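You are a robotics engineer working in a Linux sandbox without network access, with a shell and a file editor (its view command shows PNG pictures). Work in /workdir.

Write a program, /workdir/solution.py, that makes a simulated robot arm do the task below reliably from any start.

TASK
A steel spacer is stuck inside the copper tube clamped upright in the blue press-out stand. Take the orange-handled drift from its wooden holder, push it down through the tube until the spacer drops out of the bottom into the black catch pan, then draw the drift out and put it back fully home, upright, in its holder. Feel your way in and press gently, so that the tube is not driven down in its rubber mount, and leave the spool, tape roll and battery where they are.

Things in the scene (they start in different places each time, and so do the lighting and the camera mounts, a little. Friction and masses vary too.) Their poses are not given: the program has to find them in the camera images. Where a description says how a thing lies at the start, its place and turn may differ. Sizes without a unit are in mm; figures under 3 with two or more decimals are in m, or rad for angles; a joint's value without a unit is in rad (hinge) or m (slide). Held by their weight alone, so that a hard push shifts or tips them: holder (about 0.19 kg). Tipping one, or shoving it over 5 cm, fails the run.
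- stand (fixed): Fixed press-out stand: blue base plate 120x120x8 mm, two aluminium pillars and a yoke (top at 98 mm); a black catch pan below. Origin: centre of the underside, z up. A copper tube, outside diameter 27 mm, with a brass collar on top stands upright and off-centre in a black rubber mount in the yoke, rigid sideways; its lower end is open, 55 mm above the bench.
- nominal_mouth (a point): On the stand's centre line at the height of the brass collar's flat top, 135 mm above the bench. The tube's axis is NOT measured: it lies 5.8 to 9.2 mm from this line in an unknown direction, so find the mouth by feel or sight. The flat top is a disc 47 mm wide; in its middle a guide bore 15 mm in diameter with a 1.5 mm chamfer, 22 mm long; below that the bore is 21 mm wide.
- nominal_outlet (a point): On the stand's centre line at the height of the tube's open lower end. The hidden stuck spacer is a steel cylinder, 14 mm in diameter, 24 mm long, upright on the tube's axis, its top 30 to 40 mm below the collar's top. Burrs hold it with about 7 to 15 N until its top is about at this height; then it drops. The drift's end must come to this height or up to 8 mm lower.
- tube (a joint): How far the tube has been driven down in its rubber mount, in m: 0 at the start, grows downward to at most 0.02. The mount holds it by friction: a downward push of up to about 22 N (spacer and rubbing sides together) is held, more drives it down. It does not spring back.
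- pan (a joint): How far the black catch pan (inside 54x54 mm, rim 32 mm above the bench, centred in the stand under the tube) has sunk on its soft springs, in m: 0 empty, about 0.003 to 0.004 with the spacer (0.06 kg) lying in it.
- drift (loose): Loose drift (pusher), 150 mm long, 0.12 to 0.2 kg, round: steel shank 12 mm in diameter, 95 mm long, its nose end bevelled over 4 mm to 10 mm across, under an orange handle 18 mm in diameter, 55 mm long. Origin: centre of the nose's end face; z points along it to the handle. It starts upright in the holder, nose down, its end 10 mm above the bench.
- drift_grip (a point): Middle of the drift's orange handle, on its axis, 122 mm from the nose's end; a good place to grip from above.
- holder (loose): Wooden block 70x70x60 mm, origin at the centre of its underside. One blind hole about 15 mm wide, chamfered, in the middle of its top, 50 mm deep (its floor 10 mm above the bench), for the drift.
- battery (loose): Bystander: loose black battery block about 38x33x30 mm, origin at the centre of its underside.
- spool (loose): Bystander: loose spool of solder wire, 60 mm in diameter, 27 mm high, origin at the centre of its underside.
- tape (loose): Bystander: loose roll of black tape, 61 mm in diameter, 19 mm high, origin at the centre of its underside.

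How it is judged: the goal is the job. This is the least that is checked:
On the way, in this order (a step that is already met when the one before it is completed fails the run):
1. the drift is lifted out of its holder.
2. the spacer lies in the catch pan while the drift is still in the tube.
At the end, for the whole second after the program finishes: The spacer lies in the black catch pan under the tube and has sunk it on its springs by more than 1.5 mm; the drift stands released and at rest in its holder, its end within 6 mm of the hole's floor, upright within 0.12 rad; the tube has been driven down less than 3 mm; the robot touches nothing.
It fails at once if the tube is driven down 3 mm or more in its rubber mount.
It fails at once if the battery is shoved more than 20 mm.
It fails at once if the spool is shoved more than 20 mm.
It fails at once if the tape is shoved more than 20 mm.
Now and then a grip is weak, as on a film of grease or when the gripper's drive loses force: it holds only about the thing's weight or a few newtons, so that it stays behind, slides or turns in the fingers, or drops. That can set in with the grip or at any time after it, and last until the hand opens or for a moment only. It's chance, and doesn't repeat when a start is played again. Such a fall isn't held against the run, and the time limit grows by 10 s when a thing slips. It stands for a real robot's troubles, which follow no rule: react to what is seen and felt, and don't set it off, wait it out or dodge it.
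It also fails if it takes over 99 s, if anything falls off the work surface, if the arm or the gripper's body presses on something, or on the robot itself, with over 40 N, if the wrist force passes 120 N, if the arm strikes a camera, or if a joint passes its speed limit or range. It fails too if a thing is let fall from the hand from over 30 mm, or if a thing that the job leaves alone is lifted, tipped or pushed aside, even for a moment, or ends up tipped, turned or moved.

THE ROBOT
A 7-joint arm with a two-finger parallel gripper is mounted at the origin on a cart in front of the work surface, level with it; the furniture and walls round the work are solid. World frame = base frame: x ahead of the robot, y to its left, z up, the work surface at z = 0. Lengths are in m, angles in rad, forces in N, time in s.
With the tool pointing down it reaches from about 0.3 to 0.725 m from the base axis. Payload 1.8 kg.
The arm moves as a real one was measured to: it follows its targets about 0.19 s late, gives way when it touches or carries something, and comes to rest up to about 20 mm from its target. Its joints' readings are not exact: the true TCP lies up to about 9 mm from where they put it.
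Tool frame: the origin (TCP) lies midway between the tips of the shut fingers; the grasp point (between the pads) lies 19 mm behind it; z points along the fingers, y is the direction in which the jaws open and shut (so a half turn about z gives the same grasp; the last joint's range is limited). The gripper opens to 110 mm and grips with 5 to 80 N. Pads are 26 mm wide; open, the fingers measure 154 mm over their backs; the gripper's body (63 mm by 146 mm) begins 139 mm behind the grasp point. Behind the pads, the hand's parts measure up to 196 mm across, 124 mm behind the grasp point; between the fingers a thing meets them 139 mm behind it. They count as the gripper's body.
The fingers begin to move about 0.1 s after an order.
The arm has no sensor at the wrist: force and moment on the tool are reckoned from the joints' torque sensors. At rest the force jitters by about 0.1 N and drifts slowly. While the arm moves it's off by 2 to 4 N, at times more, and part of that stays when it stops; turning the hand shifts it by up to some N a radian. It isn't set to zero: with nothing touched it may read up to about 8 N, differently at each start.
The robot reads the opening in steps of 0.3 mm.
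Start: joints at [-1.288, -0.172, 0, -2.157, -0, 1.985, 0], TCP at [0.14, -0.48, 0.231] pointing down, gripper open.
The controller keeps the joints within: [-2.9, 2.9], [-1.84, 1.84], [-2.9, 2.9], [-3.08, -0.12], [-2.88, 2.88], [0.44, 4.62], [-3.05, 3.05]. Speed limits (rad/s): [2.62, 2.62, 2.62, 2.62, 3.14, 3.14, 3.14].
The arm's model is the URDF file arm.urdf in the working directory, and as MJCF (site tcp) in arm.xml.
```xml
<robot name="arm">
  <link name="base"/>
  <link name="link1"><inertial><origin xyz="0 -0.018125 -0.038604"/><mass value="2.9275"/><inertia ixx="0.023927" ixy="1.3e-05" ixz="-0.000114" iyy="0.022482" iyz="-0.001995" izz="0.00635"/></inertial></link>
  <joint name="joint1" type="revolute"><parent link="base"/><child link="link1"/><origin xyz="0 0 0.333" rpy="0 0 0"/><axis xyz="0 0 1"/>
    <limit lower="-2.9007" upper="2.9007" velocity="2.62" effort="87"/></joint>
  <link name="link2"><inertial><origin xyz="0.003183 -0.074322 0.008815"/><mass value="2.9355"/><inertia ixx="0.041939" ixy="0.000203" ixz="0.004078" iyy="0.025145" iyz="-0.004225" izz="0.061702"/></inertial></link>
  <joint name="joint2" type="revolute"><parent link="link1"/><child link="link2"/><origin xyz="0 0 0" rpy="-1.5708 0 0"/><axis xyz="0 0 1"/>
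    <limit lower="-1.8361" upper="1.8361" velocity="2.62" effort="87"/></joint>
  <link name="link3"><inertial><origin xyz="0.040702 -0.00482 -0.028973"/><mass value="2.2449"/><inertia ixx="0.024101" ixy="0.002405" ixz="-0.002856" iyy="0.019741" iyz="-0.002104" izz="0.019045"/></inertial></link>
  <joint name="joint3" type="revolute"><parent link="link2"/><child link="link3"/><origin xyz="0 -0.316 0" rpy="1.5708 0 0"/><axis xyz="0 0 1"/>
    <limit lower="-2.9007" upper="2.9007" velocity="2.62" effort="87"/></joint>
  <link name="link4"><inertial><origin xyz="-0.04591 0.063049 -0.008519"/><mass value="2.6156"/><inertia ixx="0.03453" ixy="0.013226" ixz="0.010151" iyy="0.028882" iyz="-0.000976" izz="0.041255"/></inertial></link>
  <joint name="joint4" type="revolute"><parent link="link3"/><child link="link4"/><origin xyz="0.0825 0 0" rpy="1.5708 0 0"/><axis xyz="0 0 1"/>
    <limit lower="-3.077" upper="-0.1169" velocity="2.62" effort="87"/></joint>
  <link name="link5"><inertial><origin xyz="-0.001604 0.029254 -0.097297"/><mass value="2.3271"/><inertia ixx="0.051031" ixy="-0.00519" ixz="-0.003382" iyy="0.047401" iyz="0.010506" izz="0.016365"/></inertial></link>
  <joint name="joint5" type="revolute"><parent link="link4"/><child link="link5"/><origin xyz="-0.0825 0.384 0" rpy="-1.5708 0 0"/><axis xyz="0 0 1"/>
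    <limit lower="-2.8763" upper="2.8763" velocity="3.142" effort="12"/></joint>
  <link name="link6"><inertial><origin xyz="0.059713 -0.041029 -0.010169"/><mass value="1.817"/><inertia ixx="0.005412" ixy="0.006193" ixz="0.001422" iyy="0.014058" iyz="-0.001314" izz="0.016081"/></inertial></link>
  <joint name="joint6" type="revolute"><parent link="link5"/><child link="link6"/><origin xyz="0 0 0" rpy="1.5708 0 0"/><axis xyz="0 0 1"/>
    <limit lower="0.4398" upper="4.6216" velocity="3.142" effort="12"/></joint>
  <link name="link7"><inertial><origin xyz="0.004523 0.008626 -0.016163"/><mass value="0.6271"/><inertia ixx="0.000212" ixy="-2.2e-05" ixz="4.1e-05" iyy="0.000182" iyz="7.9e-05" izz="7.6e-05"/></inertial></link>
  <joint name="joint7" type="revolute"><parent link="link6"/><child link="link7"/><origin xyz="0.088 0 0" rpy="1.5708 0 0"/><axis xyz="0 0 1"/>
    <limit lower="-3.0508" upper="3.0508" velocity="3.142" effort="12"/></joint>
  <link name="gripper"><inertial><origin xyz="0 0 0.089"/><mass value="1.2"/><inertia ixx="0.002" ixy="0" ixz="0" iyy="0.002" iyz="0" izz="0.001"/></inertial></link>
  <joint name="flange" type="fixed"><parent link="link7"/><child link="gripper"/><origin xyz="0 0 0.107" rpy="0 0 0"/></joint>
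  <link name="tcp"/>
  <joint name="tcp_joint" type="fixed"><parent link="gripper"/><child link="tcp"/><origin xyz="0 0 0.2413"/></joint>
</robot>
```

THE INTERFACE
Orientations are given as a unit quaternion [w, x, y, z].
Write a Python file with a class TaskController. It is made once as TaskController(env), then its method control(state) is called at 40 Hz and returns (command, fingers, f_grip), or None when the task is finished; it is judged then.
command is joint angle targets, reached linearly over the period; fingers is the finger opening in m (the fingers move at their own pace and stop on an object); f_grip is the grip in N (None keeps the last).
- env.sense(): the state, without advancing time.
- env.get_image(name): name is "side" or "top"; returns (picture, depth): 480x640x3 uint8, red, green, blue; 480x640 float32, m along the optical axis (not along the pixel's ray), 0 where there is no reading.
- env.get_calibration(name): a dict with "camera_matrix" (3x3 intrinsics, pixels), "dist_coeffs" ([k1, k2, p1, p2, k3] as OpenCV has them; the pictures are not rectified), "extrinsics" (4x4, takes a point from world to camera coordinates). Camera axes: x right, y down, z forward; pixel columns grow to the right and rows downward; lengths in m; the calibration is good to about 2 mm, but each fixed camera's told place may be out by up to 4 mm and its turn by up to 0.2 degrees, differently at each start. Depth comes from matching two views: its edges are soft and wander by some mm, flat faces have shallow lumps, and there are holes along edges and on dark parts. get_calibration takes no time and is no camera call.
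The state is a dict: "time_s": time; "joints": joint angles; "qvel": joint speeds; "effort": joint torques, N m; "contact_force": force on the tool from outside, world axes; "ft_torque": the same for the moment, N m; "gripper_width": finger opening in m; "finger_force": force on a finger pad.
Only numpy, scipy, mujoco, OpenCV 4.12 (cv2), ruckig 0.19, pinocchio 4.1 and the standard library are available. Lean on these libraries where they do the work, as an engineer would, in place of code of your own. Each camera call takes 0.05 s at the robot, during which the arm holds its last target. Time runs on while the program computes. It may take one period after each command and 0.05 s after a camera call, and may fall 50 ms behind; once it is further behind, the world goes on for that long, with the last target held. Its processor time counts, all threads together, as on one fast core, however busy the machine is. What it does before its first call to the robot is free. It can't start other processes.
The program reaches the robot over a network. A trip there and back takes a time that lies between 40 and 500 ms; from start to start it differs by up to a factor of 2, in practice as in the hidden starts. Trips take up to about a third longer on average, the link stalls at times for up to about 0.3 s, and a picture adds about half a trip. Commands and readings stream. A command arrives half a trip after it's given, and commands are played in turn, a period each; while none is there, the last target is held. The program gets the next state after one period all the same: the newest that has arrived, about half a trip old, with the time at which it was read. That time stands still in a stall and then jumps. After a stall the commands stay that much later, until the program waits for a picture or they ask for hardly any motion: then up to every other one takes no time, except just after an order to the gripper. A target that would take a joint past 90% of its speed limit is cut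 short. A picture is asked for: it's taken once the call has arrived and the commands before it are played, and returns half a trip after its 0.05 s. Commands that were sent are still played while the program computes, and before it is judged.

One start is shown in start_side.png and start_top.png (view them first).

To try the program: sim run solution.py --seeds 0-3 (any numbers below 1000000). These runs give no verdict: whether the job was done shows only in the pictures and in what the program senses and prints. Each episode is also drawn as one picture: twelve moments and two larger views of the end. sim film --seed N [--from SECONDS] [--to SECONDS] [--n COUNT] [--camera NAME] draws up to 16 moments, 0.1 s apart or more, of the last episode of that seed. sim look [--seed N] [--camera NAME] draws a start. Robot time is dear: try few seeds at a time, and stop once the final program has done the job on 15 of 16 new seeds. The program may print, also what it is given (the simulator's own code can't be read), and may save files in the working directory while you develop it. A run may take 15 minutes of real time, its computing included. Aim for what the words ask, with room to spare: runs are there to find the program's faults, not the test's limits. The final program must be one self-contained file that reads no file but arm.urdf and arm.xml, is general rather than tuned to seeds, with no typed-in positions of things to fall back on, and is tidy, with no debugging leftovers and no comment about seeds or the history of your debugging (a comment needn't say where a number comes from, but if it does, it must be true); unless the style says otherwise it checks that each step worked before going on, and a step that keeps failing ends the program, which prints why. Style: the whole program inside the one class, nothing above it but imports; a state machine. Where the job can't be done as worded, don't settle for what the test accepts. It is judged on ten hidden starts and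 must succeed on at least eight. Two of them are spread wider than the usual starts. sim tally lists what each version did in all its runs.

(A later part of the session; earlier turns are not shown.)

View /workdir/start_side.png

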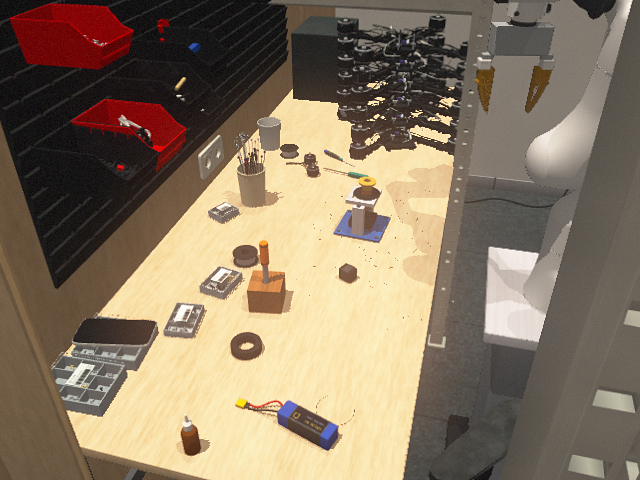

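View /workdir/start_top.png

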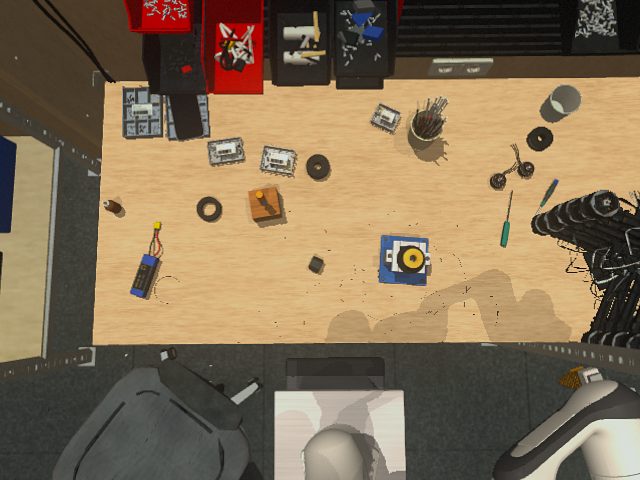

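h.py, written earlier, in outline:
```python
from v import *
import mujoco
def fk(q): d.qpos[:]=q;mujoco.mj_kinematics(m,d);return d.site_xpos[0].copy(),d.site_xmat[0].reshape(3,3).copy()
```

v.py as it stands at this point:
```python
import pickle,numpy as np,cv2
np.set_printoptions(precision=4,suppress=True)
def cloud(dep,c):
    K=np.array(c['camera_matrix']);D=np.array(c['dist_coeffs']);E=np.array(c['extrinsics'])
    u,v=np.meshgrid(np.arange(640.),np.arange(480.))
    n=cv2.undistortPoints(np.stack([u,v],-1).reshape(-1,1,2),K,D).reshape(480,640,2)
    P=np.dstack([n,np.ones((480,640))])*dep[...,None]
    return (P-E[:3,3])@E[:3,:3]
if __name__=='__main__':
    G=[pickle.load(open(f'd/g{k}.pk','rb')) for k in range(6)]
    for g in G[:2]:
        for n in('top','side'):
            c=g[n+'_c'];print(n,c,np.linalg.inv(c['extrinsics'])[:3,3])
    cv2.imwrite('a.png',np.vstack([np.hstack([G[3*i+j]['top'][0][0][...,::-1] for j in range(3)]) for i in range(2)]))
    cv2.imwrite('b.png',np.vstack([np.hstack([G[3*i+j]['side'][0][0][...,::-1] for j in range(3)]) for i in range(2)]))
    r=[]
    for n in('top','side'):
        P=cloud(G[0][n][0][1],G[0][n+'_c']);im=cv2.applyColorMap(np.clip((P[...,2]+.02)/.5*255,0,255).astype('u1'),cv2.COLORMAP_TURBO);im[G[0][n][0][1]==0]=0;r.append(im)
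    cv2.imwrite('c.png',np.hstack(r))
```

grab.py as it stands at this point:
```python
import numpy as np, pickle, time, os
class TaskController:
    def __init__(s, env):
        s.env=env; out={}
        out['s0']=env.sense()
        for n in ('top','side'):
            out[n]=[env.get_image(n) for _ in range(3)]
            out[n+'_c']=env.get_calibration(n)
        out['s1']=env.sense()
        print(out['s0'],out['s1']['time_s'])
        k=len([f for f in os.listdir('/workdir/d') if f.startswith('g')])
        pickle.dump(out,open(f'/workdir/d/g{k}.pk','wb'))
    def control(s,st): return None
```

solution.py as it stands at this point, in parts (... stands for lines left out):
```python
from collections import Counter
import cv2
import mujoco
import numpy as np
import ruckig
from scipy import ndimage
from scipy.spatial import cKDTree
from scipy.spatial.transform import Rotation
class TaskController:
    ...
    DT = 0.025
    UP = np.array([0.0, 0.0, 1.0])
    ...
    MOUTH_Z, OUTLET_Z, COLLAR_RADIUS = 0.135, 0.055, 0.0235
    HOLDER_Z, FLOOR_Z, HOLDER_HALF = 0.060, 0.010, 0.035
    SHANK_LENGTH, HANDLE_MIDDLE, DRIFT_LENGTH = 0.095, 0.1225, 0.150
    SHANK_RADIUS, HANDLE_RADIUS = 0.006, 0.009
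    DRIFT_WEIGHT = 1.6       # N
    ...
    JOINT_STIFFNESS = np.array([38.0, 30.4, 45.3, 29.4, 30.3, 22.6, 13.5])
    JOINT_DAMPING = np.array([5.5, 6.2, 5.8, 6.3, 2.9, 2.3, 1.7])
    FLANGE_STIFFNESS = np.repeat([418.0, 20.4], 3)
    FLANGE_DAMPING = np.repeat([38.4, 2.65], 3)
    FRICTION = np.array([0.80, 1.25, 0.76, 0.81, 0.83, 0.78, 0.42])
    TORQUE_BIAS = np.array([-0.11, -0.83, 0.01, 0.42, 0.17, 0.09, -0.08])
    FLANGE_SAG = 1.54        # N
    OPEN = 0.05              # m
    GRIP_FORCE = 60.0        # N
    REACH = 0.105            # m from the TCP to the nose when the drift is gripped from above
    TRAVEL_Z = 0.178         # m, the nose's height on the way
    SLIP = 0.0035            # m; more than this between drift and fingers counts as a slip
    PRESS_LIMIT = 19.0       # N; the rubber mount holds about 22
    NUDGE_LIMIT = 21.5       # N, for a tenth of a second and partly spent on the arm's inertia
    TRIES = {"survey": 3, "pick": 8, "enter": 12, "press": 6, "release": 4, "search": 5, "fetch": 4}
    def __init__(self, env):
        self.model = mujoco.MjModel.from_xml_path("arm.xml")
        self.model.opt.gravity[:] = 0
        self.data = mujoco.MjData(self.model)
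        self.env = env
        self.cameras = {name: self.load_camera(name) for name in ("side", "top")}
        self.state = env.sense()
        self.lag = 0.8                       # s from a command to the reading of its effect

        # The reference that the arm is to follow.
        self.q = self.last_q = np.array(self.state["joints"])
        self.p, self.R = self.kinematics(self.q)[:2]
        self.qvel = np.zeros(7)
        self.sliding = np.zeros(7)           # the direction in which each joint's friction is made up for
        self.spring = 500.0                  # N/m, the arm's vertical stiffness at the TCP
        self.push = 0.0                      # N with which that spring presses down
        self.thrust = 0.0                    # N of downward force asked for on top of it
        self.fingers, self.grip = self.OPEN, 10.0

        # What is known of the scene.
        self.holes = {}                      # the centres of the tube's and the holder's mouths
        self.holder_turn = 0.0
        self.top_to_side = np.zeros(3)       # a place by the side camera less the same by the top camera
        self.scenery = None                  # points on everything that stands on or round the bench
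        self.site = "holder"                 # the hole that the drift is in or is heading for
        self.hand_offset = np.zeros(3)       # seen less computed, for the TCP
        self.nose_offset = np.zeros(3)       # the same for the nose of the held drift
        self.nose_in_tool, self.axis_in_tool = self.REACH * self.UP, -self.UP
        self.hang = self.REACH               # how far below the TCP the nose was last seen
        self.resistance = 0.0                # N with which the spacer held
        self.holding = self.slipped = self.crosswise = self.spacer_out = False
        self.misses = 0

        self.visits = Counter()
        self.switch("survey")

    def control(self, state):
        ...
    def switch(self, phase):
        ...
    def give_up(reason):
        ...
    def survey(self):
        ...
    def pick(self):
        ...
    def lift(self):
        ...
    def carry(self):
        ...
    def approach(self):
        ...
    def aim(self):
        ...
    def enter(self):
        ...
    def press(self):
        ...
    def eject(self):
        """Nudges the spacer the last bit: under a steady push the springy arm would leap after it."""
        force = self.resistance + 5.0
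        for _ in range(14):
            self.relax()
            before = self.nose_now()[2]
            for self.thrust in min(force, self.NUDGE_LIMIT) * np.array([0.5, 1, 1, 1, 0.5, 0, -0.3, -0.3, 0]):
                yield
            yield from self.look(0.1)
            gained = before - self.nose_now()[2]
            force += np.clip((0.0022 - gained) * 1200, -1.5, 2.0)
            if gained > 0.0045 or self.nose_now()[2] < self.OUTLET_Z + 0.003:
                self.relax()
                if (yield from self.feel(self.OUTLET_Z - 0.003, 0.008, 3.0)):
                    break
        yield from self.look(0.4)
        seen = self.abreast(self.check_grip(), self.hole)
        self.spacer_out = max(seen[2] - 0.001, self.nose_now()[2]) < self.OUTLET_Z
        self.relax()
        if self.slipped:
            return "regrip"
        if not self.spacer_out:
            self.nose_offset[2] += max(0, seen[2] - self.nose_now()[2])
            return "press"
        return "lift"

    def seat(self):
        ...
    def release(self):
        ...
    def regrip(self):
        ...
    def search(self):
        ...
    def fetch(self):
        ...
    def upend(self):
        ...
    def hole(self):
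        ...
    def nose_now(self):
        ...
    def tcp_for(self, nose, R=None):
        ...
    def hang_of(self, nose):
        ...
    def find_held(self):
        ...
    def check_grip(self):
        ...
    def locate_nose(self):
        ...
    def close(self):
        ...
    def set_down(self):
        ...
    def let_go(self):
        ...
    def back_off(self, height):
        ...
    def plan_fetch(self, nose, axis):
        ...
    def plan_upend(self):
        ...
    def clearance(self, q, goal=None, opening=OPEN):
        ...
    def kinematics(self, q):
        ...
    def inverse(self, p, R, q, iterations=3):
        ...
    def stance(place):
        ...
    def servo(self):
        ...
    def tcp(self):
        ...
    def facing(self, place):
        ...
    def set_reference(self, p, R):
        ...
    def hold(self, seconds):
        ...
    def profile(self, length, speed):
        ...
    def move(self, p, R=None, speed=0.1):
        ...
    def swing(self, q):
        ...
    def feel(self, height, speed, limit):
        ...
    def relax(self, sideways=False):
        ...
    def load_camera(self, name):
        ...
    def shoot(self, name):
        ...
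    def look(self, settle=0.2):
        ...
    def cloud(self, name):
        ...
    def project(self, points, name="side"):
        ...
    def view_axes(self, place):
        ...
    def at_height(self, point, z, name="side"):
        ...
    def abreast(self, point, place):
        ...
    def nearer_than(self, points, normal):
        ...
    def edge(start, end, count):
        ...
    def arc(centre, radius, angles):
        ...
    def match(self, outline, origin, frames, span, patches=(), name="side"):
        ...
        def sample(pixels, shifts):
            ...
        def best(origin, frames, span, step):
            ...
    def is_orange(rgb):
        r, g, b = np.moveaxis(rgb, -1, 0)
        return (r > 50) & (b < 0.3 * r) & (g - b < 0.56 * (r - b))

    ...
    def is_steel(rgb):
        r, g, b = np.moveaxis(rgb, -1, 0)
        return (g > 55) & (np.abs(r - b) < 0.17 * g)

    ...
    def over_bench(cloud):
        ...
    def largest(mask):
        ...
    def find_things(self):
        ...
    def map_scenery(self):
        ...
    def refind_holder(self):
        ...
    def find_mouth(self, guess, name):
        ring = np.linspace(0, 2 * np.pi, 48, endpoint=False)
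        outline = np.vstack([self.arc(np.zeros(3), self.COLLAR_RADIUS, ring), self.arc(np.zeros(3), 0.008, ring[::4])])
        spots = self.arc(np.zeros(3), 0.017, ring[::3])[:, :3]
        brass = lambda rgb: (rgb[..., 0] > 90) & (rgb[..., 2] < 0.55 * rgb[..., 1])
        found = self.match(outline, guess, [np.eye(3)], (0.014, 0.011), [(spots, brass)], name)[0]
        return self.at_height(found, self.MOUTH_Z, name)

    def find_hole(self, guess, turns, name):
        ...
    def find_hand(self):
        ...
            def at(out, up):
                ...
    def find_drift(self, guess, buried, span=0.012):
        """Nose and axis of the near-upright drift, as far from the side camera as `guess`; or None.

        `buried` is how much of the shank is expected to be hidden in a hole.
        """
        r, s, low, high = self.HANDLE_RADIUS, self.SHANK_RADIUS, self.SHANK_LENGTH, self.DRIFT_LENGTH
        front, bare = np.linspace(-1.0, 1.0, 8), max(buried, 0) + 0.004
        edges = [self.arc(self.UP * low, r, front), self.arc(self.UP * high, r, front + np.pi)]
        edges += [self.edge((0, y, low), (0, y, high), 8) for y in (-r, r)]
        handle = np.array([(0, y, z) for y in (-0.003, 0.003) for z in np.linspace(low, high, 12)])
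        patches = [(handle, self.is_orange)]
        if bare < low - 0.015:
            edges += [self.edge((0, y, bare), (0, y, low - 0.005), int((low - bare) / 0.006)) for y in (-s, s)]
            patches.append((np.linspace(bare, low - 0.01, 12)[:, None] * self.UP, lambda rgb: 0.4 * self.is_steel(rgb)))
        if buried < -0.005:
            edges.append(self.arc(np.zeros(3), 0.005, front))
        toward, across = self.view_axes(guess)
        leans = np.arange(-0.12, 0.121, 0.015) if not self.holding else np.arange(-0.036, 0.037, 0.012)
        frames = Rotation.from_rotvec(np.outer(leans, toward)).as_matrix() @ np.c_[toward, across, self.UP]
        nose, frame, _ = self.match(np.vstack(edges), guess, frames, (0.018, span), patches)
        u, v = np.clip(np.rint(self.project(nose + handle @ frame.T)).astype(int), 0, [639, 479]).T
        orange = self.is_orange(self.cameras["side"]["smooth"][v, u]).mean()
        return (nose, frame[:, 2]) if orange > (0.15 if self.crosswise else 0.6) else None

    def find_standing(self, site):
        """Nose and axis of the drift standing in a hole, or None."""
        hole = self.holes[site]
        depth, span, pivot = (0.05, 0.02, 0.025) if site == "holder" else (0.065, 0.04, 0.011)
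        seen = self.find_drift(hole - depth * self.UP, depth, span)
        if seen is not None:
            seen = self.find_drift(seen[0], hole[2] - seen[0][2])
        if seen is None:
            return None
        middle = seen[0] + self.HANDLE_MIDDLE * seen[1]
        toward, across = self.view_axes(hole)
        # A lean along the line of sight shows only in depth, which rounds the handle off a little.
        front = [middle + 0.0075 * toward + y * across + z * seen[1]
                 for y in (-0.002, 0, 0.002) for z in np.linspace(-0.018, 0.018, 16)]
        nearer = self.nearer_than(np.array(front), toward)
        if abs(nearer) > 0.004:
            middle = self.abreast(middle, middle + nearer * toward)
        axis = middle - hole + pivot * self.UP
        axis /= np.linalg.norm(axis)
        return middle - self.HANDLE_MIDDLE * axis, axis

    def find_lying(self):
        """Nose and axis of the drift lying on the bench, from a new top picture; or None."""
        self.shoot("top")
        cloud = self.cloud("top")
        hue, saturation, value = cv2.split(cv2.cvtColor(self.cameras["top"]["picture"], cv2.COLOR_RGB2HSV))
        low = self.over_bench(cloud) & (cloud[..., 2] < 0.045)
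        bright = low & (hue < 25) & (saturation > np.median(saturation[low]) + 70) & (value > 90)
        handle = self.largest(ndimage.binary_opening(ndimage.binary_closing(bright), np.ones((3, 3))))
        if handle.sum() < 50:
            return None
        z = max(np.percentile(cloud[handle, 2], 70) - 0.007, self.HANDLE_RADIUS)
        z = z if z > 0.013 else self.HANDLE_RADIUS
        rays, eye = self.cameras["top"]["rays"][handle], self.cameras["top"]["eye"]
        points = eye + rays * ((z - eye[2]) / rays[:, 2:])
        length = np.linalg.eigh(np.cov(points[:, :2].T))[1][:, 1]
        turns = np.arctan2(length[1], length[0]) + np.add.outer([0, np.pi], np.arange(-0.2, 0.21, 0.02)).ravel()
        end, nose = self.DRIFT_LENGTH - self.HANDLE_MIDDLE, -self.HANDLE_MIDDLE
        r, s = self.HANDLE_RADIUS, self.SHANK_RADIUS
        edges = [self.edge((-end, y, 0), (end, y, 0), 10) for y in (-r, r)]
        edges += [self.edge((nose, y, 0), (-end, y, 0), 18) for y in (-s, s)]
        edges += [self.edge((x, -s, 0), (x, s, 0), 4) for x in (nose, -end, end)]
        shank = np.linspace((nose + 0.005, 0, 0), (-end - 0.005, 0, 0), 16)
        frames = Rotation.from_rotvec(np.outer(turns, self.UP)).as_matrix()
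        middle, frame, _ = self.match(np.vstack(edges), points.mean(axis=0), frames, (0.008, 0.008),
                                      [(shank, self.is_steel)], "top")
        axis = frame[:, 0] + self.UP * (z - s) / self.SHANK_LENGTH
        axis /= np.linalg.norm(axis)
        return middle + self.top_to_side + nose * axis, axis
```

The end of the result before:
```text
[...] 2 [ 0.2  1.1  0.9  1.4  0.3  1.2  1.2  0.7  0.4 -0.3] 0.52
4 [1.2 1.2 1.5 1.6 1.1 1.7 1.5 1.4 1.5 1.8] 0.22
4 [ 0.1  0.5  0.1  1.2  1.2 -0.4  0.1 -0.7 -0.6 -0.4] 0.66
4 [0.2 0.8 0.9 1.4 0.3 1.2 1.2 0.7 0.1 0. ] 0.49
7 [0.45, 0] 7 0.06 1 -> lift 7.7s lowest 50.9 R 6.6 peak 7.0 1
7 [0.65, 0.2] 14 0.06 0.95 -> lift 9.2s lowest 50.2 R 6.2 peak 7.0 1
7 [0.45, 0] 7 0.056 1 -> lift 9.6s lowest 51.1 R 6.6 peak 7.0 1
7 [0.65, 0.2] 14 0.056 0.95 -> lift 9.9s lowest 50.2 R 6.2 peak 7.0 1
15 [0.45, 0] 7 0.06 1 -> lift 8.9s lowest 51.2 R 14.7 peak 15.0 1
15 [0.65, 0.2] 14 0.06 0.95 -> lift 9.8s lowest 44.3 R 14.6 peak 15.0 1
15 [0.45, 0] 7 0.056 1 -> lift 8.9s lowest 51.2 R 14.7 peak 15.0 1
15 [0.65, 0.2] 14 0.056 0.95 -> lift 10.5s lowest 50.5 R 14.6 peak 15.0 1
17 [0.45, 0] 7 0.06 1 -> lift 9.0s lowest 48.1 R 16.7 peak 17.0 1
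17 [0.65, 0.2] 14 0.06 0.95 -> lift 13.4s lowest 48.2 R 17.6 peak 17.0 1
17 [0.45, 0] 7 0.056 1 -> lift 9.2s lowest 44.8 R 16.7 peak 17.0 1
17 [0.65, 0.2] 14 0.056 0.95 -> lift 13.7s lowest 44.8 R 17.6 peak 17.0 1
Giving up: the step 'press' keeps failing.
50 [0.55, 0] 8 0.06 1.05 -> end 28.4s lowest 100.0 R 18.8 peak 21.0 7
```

```bash
cd /workdir; sed -i 's/return RW \* np.clip/return 1.5 * np.clip/; s/\[0.5, 1, 1, 1, 0.5, 0, -0.3, -0.3, 0\]/[0.5, 1, 1, 0.6, 0, -0.4, -0.4, 0]/; s/force = self.resistance + 5.0/force = self.resistance + 6.5/; s/for _ in range(14):/for _ in range(16):/' t.py; python hi.py; cp t.py solution.py; cat solution.py devtail.py > dev.py
echo "press 1 70 45 0.0195" > inject; sim run dev.py --seeds 7
echo "lift 2 4 30 0.0195" > inject; sim run dev.py --seeds 8
echo "carry 2 30 6 0.03" > inject; sim run dev.py --seeds 9; rm inject
```

```text
7 [0.45, 0] 7 0.06 1 -> lift 7.8s lowest 51.0 R 6.6 peak 7.0 1
7 [0.65, 0.2] 14 0.06 0.95 -> lift 9.2s lowest 50.2 R 6.2 peak 7.0 1
7 [0.45, 0] 7 0.056 1 -> lift 9.5s lowest 51.1 R 6.6 peak 7.0 1
7 [0.65, 0.2] 14 0.056 0.95 -> lift 9.7s lowest 49.7 R 6.2 peak 7.0 1
15 [0.45, 0] 7 0.06 1 -> lift 8.9s lowest 51.1 R 14.7 peak 15.0 1
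15 [0.65, 0.2] 14 0.06 0.95 -> lift 10.4s lowest 50.4 R 14.6 peak 15.0 1
15 [0.45, 0] 7 0.056 1 -> lift 8.8s lowest 48.5 R 14.7 peak 15.0 1
15 [0.65, 0.2] 14 0.056 0.95 -> lift 10.4s lowest 48.4 R 14.6 peak 15.0 1
17 [0.45, 0] 7 0.06 1 -> lift 9.6s lowest 51.1 R 16.7 peak 17.0 1
17 [0.65, 0.2] 14 0.06 0.95 -> lift 14.2s lowest 50.5 R 17.6 peak 17.0 1
17 [0.45, 0] 7 0.056 1 -> lift 9.9s lowest 51.1 R 16.7 peak 17.0 1
17 [0.65, 0.2] 14 0.056 0.95 -> lift 14.7s lowest 49.6 R 17.6 peak 17.0 1
Giving up: the step 'press' keeps failing.
50 [0.55, 0] 8 0.06 1.05 -> end 28.4s lowest 100.0 R 18.8 peak 21.0 7
seed 7: ran (14.0 s, 0.14 s of it while the program computed)
  peaks (forces smoothed over 0.04 s; joint_speed as a share of its limit): {'wrist_N': 2.46, 'joint_speed': 0.38}
  printed:
    id 98310
    Giving up: the dropped drift cannot be seen.
    slipped min eject z None {'survey': 1, 'pick': 1, 'search': 1, 'fetch': 1, 'end': 1}
    
    0.0 survey z124.8 
    2.3 pick z153.9 UNSEEN standing None 
    3.8 search z88.3 UNSEEN standing None 
    6.0 fetch z186.2 
    12.6 end z184.2
seed 7 drawn, picture: /workdir/pics/film_19_7.png
1 run
seed 8: ran (53.68 s, 0.45 s of it while the program computed)
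  peaks (forces smoothed over 0.04 s; joint_speed as a share of its limit): {'wrist_N': 5.08, 'joint_speed': 0.33}
  printed:
    id 68537
    Done: the spacer is pressed out and the drift is back in its holder.
    slipped min eject z 50.8 {'survey': 1, 'pick': 3, 'lift': 3, 'carry': 2, 'approach': 2, 'aim': 2, 'enter': 2, 'press': 2, 'regrip': 2, 'eject': 1, 'seat': 1, 'release': 1, 'end': 1}
    
    0.0 survey z124.8 
    2.2 pick z153.4 near1.7 standing [  0.   0. -50.][-0. -0.  1.] [-5.6 -0.5 -0.8] [-5.8 -1.  -1.1] [-5.7 -1.3 -1.3] 
    9.1 lift z10.0 [slip 0.4 lat 1.5 dz -0.2 seenz 34.7] 
    11.8 carry z157.3 
    13.4 approach z177.9 [slip 7.0!! lat -2.4 dz 1.1 seenz 173.0] 
    14.7 aim z155.6 [slip 0.3!! lat -0.7 dz -0.2 seenz 154.7] 
    15.7 enter z150.6 [slip 0.2!! lat 1.3 dz 0.2 seenz 108.3] 
    18.9 press z108.3 
    18.9 regrip z108.3 
    21.6 pick z96.0 near2.8 standing [ -0.6  -0.2 -38.1][0.02 0.01 1.  ] [-2.6  0.4  0.4] [-2.5  0.1 -0.3] [-3.  0. -0.] 
    26.6 press z97.0 [slip -0.0 lat 1.3 dz -0.3 seenz 64.5] 
    29.8 eject z64.4 R3.7 lag0.17 [slip -0.2 lat -3.8 dz -0.1 seenz 50.9] 
    32.3 lift z50.9 [slip 44.3!! lat 0.9 dz -2.2 seenz 39.0] 
    33.6 regrip z40.3 
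    34.2 pick z41.3 near-0.9 standing [ -1.6  -0.4 -96.7][0.02 0.   1.  ] [-2.4 -0.1 -0.5] [-3.  -0.7 -0.7] [-3.1  0.2 -0.2] 
    38.2 lift z38.3 [slip -0.8 lat 0.0 dz 0.9 seenz 64.4] 
    40.7 carry z165.5 
    42.3 approach z178.2 holder[-0.  -0.   0.3] [slip -0.8 lat 3.3 dz -0.2 seenz 99.2] 
    44.6 aim z73.0 [slip -0.4 lat 1.0 dz -0.4 seenz 70.8] 
    45.7 enter z68.3 [slip -1.1 lat -1.0 dz 0.4 seenz 43.7] 
    47.8 seat z42.1 
    50.0 release z9.9 holder[-0.2 -0.1  0.2] near-0.1 standing [  0.1   0.  -48.7][-0. -0.  1.] 
    52.2 end z98.8
seed 8 drawn, picture: /workdir/pics/film_20_8.png
1 run
seed 9: ran (71.88 s, 0.39 s of it while the program computed)
  peaks (forces smoothed over 0.04 s; joint_speed as a share of its limit): {'wrist_N': 9.11, 'joint_speed': 0.43}
  printed:
    id 19788
    Done: the spacer is pressed out and the drift is back in its holder.
    slipped min eject z 50.7 {'survey': 1, 'pick': 1, 'lift': 2, 'carry': 2, 'approach': 2, 'aim': 3, 'enter': 3, 'press': 1, 'eject': 1, 'search': 1, 'fetch': 1, 'upend': 1, 'seat': 1, 'release': 1, 'end': 1}
    
    0.0 survey z124.8 
    2.4 pick z154.3 near-5.6 standing [ -0.3   1.6 -52.3][ 0.01 -0.06  1.  ] [ 4.3  8.5 -1.9] [ 4.6  8.4 -2.3] [ 3.7  8.7 -2.3] 
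    9.5 lift z7.8 [slip -1.1 lat 1.6 dz -0.2 seenz 33.1] 
    12.1 carry z173.7 
    14.4 approach z177.5 [slip -1.2 lat 5.7 dz 0.1 seenz 177.6] 
    15.8 aim z147.0 [slip -1.4 lat 2.3 dz -0.1 seenz 145.5] 
    16.9 enter z143.2 [slip -1.4 lat 0.8 dz 0.2 seenz 117.0] 
    19.0 press z116.8 [slip -1.6 lat -0.6 dz 0.6 seenz 63.7] 
    23.8 eject z63.1 R4.0 lag0.19 [slip -1.2 lat 1.6 dz 0.1 seenz 50.8] 
    25.9 lift z50.7 [slip -1.2 lat 1.4 dz -0.1 seenz 75.5] 
    28.4 carry z175.4 
    29.7 search z180.4 UNSEEN standing None 
    31.0 fetch z183.2 holder[-0.3 -0.1  0. ] 
    44.6 upend z160.8 
    49.6 approach z194.7 [slip -1.2!! lat -6.1 dz 8.8 seenz 107.0] 
    52.0 aim z78.7 [slip -1.2!! lat 1.3 dz 1.0 seenz 78.3] 
    52.9 enter z76.3 [slip -1.2!! lat -0.6 dz 0.6 seenz 54.6] holder[-0.3 -0.1 -0.3] 
    57.6 aim z66.9 [slip -1.2!! lat -0.4 dz -1.5 seenz 60.9] 
    59.1 enter z66.2 [slip -1.2!! lat -0.8 dz -0.1 seenz 33.3] 
    61.7 seat z33.3 
    63.8 release z11.1 holder[-0.3 -0.1 -0.3] near-2.0 standing [ -0.3  -0.1 -50.1][0.01 0.   1.  ] 
    70.4 end z303.2
seed 9 drawn, picture: /workdir/pics/film_21_9.png
1 run
```

```bash
cd /workdir; python show.py 98310; python - <<'E'
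import pickle,glob,numpy as np,cv2
np.set_printoptions(precision=2,suppress=True)
from h import proj
for f in sorted(glob.glob('d/r*.pk')):
    o=pickle.load(open(f,'rb'));c=o['cal']['side'];P=[p for p in o['pics'] if p['name']=='side'];dz=P[1]['eye']-np.linalg.inv(c['extrinsics'])[:3,3];r=[]
    for p in P[:2]:
        u,v=np.rint(proj(o['hole']-dz+np.linspace(.052,.075,8)[:,None]*[0,0,1],c)).astype(int).T;r.append(np.median(p['im'][v,u],0))
    u,v=np.rint(proj(o['hole']-dz+np.linspace(.01,.025,8)[:,None]*[0,0,1],c)).astype(int).T;sh=np.median(p['im'][v,u],0)
    F=[x for x in o['fits'] if 110<len(x[1])<200 or len(x[1])==96]
    print(f,r,'shank',sh)
E
```

View /workdir/i.png

```text
d/r13288.pk [array([188.5,  87. ,   0. ]), array([191. ,  87.5,   0. ])] shank [126.  124.  114.5]
d/r19788.pk [array([160. ,  88. ,  42.5]), array([160.,  83.,  41.])] shank [121.5 108.5 101. ]
d/r19807.pk [array([160. ,  87.5,  40. ]), array([156.5,  85. ,  39. ])] shank [118. 107. 104.]
d/r37611.pk [array([192.5,  90.5,   1. ]), array([196.,  93.,   2.])] shank [136.  134.  131.5]
d/r53689.pk [array([147.5,  67. ,   4. ]), array([145.5,  65.5,   3. ])] shank [97.5 90.  91. ]
d/r68537.pk [array([201. , 105. ,  42.5]), array([197.5, 102. ,  35. ])] shank [143.5 130.5 118.5]
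d/r69623.pk [array([247., 128.,   0.]), array([246.5, 125. ,   0. ])] shank [180.5 176.  169.5]
d/r98310.pk [array([155.5,  94.5,  55. ]), array([152.5,  91. ,  50. ])] shank [114.  100.   86.5]
```

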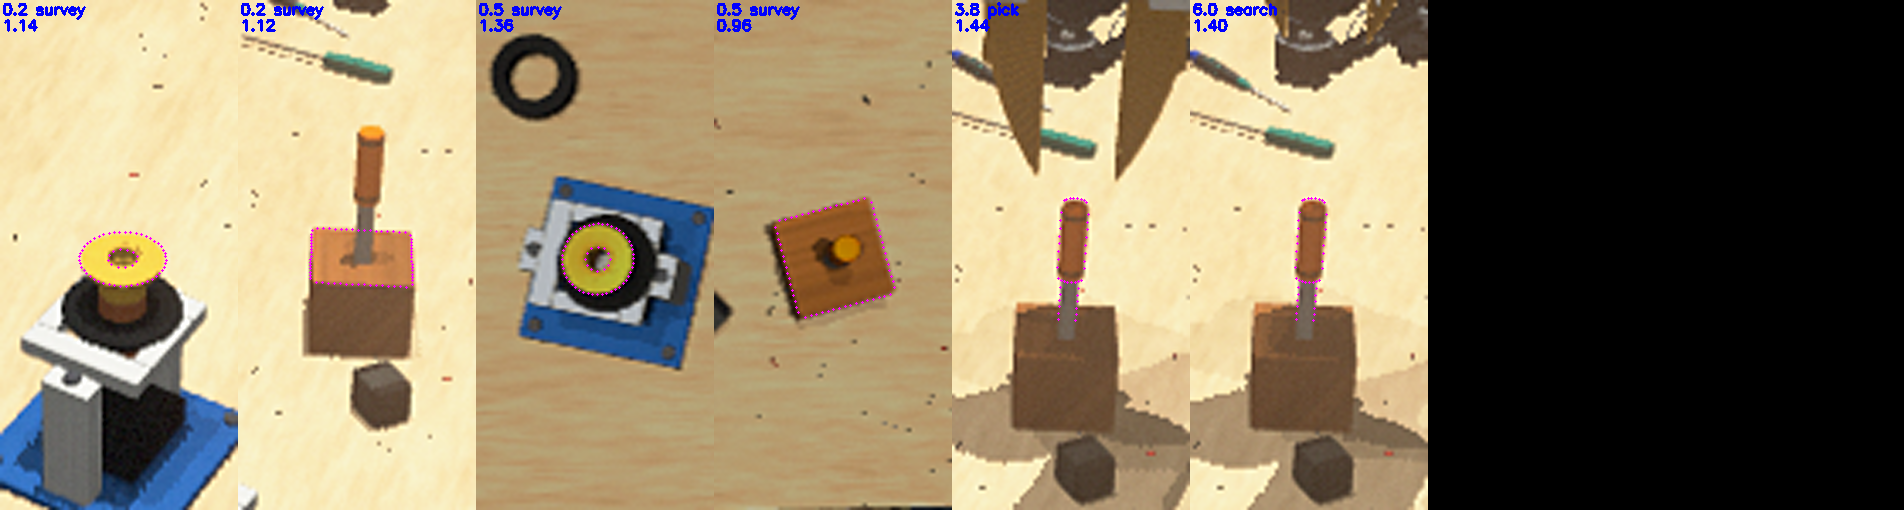

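```bash
cd /workdir; python - <<'E'
s=open('solution.py').read()
s=s.replace("return (r > 50) & (b < 0.3 * r) & (g - b < 0.56 * (r - b))","return (r - b > 50) & (b < 0.5 * r) & (g - b < 0.56 * (r - b))")
s=s.replace("return (g > 55) & (np.abs(r - b) < 0.17 * g)","return (g > 55) & (g < 205) & (np.abs(r - b) < 0.28 * g)")
s=s.replace("0.55 * rgb[..., 1]","0.6 * rgb[..., 1]")
s=s.replace("""        bright = low & (hue < 25) & (saturation > np.median(saturation[low]) + 70) & (value > 90)
""","""        low &= np.linalg.norm(cloud[..., :2] - (self.holes["holder"] - self.top_to_side)[:2], axis=2) > 0.05
        bright = low & (hue < 25) & (saturation > np.median(saturation[low]) + 55) & (value > 90)
""")
s=s.replace("""        # A lean along the line of sight shows only in depth, which rounds the handle off a little.
        front = [middle + 0.0075 * toward""","""        # A lean along the line of sight shows only in depth. At first the drift is known to be upright.
        front = [middle + self.HANDLE_RADIUS * toward""").replace("""        if abs(nearer) > 0.004:
""","""        if self.depth_bias is None:
            self.depth_bias = nearer
        nearer -= self.depth_bias
        if abs(nearer) > 0.004:
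""").replace("        self.scenery = None ","        self.depth_bias = None               # what the side camera's depth is off by on the handle\n        self.scenery = None ")
s=s.replace("""        nose, frame, _ = self.match(np.vstack(edges), guess, frames, (0.018""","""        nose, frame, score = self.match(np.vstack(edges), guess, frames, (0.018""")
open('solution.py','w').write(s)
g=open('grab.py').read().replace("range(3)","range(1)").replace("print(out['s0'],out['s1']['time_s'])","pass").replace("""k=len([f for f in os.listdir('/workdir/d') if f.startswith('g')])""","k=int(abs(out['side_c']['extrinsics'][0][3])*1e8)%100000").replace("/g{k}","/s{k}")
open('grab2.py','w').write(g)
E
sim run grab2.py --seeds 100-135 | tail -1
cat > off3.py <<'E'
from v import *;import solution,glob
T=[]
for f in sorted(glob.glob('d/s*.pk')):
    g=pickle.load(open(f,'rb'))
    class E:
        def sense(s):return g['s0']
        def get_calibration(s,n):return g[n+'_c']
        def get_image(s,n):return g[n][0]
    c=solution.TaskController(E());m0=c.match;r=[];sc=[];sh=[]
    def m(o,origin,fr,span,patches=(),name='side',fine=0):
        x=m0(o,origin,fr,span,patches,name,fine);a=c.project(x[0]+o[:,:3]@x[1].T,name);u,v=a.mean(0).astype(int)
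        cr=cv2.resize(c.cameras[name]['picture'][v-28:v+28,u-26:u+26,::-1],None,fx=3,fy=3,interpolation=cv2.INTER_CUBIC)
        for X,Y in a[::2]: cv2.circle(cr,(int((X-u+26.5)*3),int((Y-v+28.5)*3)),0,(255,0,255),-1)
        r.append(cr);sc.append(x[2]);sh.append(x[0]-origin);return x
    c.match=m;ok=c.find_things()
    if not ok: print(f,'FAIL');continue
    st=c.find_standing();c.site='tube';no=c.find_standing()
    print(f[3:8],c.holes['tube'][:2].round(2),c.holes['holder'][:2].round(2),np.round(sc,2),'d',((sh[2]-sh[3])*1e3).round(1),'t2s',(c.top_to_side[:2]*1e3).round(1),None if st is None else ((st[0]-c.holes['holder'])*1e3).round(1),round((c.depth_bias or 0)*1e3,1),no is None,c.find_lying() is None);T.append(np.vstack([r[2],r[3],r[4]]))
cv2.imwrite('a.png',np.vstack([np.hstack(T[i:i+12]) for i in range(0,len(T)//12*12,12)]))
E
python off3.py
```

View /workdir/a.png

```text
36 run
11063 [0.53 0.1 ] [ 0.69 -0.13] [1.5  1.05 1.17 1.17 1.77 1.77 0.57] d [-0.3 -0.  -0.1] t2s [ 0.5 -3.8] [  0.1   0.  -48.8] -1.7 True True
11073 [0.63 0.29] [ 0.68 -0.22] [1.21 0.78 0.88 0.63 1.28 1.3  0.54] d [-0.4  0.6 -1. ] t2s [ 7.1 -2.9] [ -0.2  -0.  -50.3] -0.8 True True
14612 [ 0.6  -0.25] [0.54 0.05] [1.25 1.04 1.12 1.19 1.62 1.62 0.57] d [-2.  -0.6  1. ] t2s [3.9 2.9] [  0.5   0.1 -49.1] -1.6 True True
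15167 [ 0.54 -0.13] [0.63 0.09] [1.38 0.89 0.92 1.01 1.33 1.33 0.71] d [ 0.1 -0.4 -0.3] t2s [2.8 1.8] [ -0.2  -0.1 -49.5] -0.4 True True
22251 [ 0.46 -0.21] [0.54 0.05] [1.24 0.9  1.05 1.13 1.57 1.57 1.2 ] d [-0.7 -0.4 -0.6] t2s [ 2.  -0.2] [  0.3   0.1 -49.7] -4.7 True True
38294 [ 0.61 -0.22] [0.6  0.15] [1.38 1.09 1.16 1.22 1.57 1.56 0.83] d [-0.8 -0.   0.1] t2s [-2.7  0.1] [  0.    0.  -48.8] -1.1 True True
39386 [ 0.44 -0.13] [0.55 0.12] [1.42 0.74 0.91 0.72 1.37 1.37 0.72] d [-7.4 -2.7  0.1] t2s [6.2 0.3] [  0.2   0.1 -49.4] -2.4 True True
39475 [0.56 0.11] [ 0.63 -0.06] [1.37 0.84 1.17 1.08 1.67 1.66 1.5  1.32] d [-7.5 -2.6 -2.9] t2s [4.9 1.3] [  0.    0.  -49.1] -8.7 False True
42101 [0.48 0.28] [ 0.65 -0.08] [1.27 0.87 1.02 0.9  1.46 1.46 0.62] d [0.8 0.3 0.3] t2s [-1.5 -0.6] [  0.    0.  -49.1] -1.6 True True
43296 [0.57 0.1 ] [ 0.53 -0.06] [1.33 0.89 1.07 1.14 1.66 1.65 0.43] d [-1.1 -0.1  1.2] t2s [3.  0.1] [  0.4   0.1 -49.3] -1.5 True True
48437 [ 0.59 -0.18] [0.52 0.29] [1.16 0.91 1.1  1.15 1.56 1.55 1.18] d [ 1.5  0.7 -0.5] t2s [-2.8 -1.6] [ -0.2  -0.1 -49.4] -0.5 True True
50381 [0.54 0.09] [ 0.58 -0.24] [1.49 0.96 1.12 1.2  1.61 1.61 0.71 0.66] d [-3.  -0.6  0. ] t2s [5.1 0.5] [ -0.1  -0.  -49.4] -2.4 False True
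51816 [ 0.47 -0.03] [0.57 0.08] [1.35 0.9  0.99 1.09 1.54 1.54 0.67] d [ 0.8  0.8 -0.8] t2s [-3.4 -5.8] [  0.   0. -50.] -0.8 True True
52483 [ 0.65 -0.12] [0.45 0.26] [1.42 0.74 0.84 0.56 1.13 1.13 0.84] d [-1.5 -0.4 -2.2] t2s [ 1.7 -4.2] [ -0.   -0.  -49.2] -0.6 True True
52876 [0.43 0.14] [ 0.54 -0.19] [1.2  1.1  0.98 1.05 1.5  1.5  0.49 0.42] d [-0.3 -0.1  0.8] t2s [ 1.7 -4.7] [  0.    0.  -49.4] -4.6 False True
53286 [ 0.49 -0.13] [0.46 0.17] [1.32 0.91 1.04 1.25 1.77 1.77 0.93] d [ 1.7  0.3 -0.3] t2s [ 2.7 -1.1] [ -0.2  -0.  -49.2] -1.4 True True
54627 [0.6  0.18] [ 0.54 -0.11] [1.25 0.86 0.98 0.82 1.24 1.24 0.43] d [-0.9  0.2 -2.2] t2s [ 3.8 -0.2] [ -0.   -0.  -49.4] -0.4 True True
55064 [0.59 0.3 ] [ 0.49 -0.09] [1.4  1.06 1.12 1.07 1.61 1.61 0.62] d [ 1.9 -1.4 -4.2] t2s [-11.1   1.5] [ -0.1  -0.  -49.4] -4.9 True True
59411 [ 0.58 -0.15] [0.45 0.17] [1.24 0.89 0.87 0.84 1.45 1.45 1.11] d [-2.7 -0.5  1.7] t2s [4.6 5.5] [  0.    0.  -49.4] -0.6 True True
60214 [0.59 0.25] [ 0.57 -0.24] [1.39 1.13 1.12 1.19 1.64 1.64 0.64] d [-0.3 -0.7  0.7] t2s [-2.2 -4.3] [ -0.2  -0.  -49.7] -4.4 True True
66695 [0.59 0.09] [ 0.57 -0.14] [1.39 0.78 0.92 0.75 1.39 1.39 0.61] d [-2.2 -0.7 -0.1] t2s [-3.1  6.3] [ -0.   -0.  -49.7] -1.8 True True
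68075 [ 0.55 -0.13] [0.54 0.12] [1.13 0.93 1.01 1.17 1.6  1.6  0.75] d [0.4 0.  0.8] t2s [1.  0.4] [  0.1   0.  -49.2] -1.6 True True
68325 [0.45 0.26] [ 0.64 -0.08] [1.38 1.   1.15 1.17 1.61 1.61 0.65] d [-0.2 -0.7 -0. ] t2s [5.9 6.4] [  0.    0.  -49.7] -3.6 True True
71816 [ 0.52 -0.16] [0.62 0.1 ] [1.51 0.97 1.04 1.11 1.4  1.4  0.89] d [-1.8 -0.7  1.8] t2s [0.3 2. ] [ -0.1  -0.  -49.4] -0.5 True True
76252 [ 0.56 -0.22] [0.46 0.29] [1.16 0.96 1.06 1.21 1.68 1.68 0.71] d [-2.  -0.6  0.9] t2s [0.1 1.5] [  0.    0.  -49.5] -1.4 True True
79050 [ 0.52 -0.29] [0.5  0.12] [1.4  1.07 0.95 1.25 1.7  1.69 1.02] d [ 0.3 -0.3  3.9] t2s [3.4 5.4] [ -0.   -0.  -49.1] -0.5 True True
80991 [0.53 0.24] [ 0.56 -0.21] [1.43 1.07 1.19 1.19 1.74 1.73 0.86] d [ 0.2 -0.1  0.9] t2s [ 0.1 -6.1] [ -0.   -0.  -49.1] -6.1 True True
82426 [0.59 0.11] [ 0.66 -0.18] [1.41 1.07 1.09 1.18 1.66 1.65 0.75 0.74] d [1.  0.4 0.5] t2s [ 0.7 10.6] [ -0.   -0.  -48.4] -4.2 False True
82801 [0.41 0.22] [ 0.65 -0.25] [1.46 0.74 0.91 0.82 1.32 1.32 0.46] d [ 5.9  2.3 -1.8] t2s [-4.2 -9.2] [  0.1   0.  -49. ] -4.2 True True
83009 [ 0.68 -0.11] [0.6  0.19] [1.19 0.87 1.06 1.21 1.33 1.33 0.99] d [1.  0.2 2.4] t2s [1.9 7.1] [ -0.2  -0.1 -48.8] -3.5 True True
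84876 [ 0.44 -0.26] [0.48 0.18] [1.31 0.88 0.85 0.98 1.39 1.39 0.8 ] d [ 1.6  1.  -0.3] t2s [-4.  -8.2] [ -0.1  -0.  -49.7] -1.5 True True
85320 [ 0.57 -0.21] [0.58 0.07] [1.4  0.98 1.14 1.19 1.69 1.69 1.06] d [ 0.7  0.7 -0.8] t2s [ -2.7 -12.1] [  0.    0.  -49.4] -1.2 True True
8884. [ 0.63 -0.18] [0.52 0.14] [1.07 0.77 0.99 1.01 1.53 1.53 0.92] d [-6.  -1.5 -0.8] t2s [7.6 6.4] [  0.    0.  -49.4] -2.0 True True
90029 [ 0.53 -0.23] [0.62 0.09] [1.29 0.76 0.99 1.01 1.38 1.39 1.03] d [1.  1.6 1. ] t2s [-7.  -4.3] [ -0.3  -0.1 -49.4] -3.7 True True
90638 [ 0.66 -0.08] [0.61 0.13] [1.03 0.82 0.99 1.11 1.51 1.51 0.98] d [-1.2 -0.5 -0.4] t2s [ 4.2 -4.3] [  0.1   0.  -49.5] -2.7 True True
94308 [ 0.62 -0.06] [0.54 0.18] [1.26 0.95 1.03 1.13 1.61 1.61 0.71] d [-1.4 -0.5  2.1] t2s [-0.7 -0.1] [ -0.   -0.  -49.2] -3.1 True True
```

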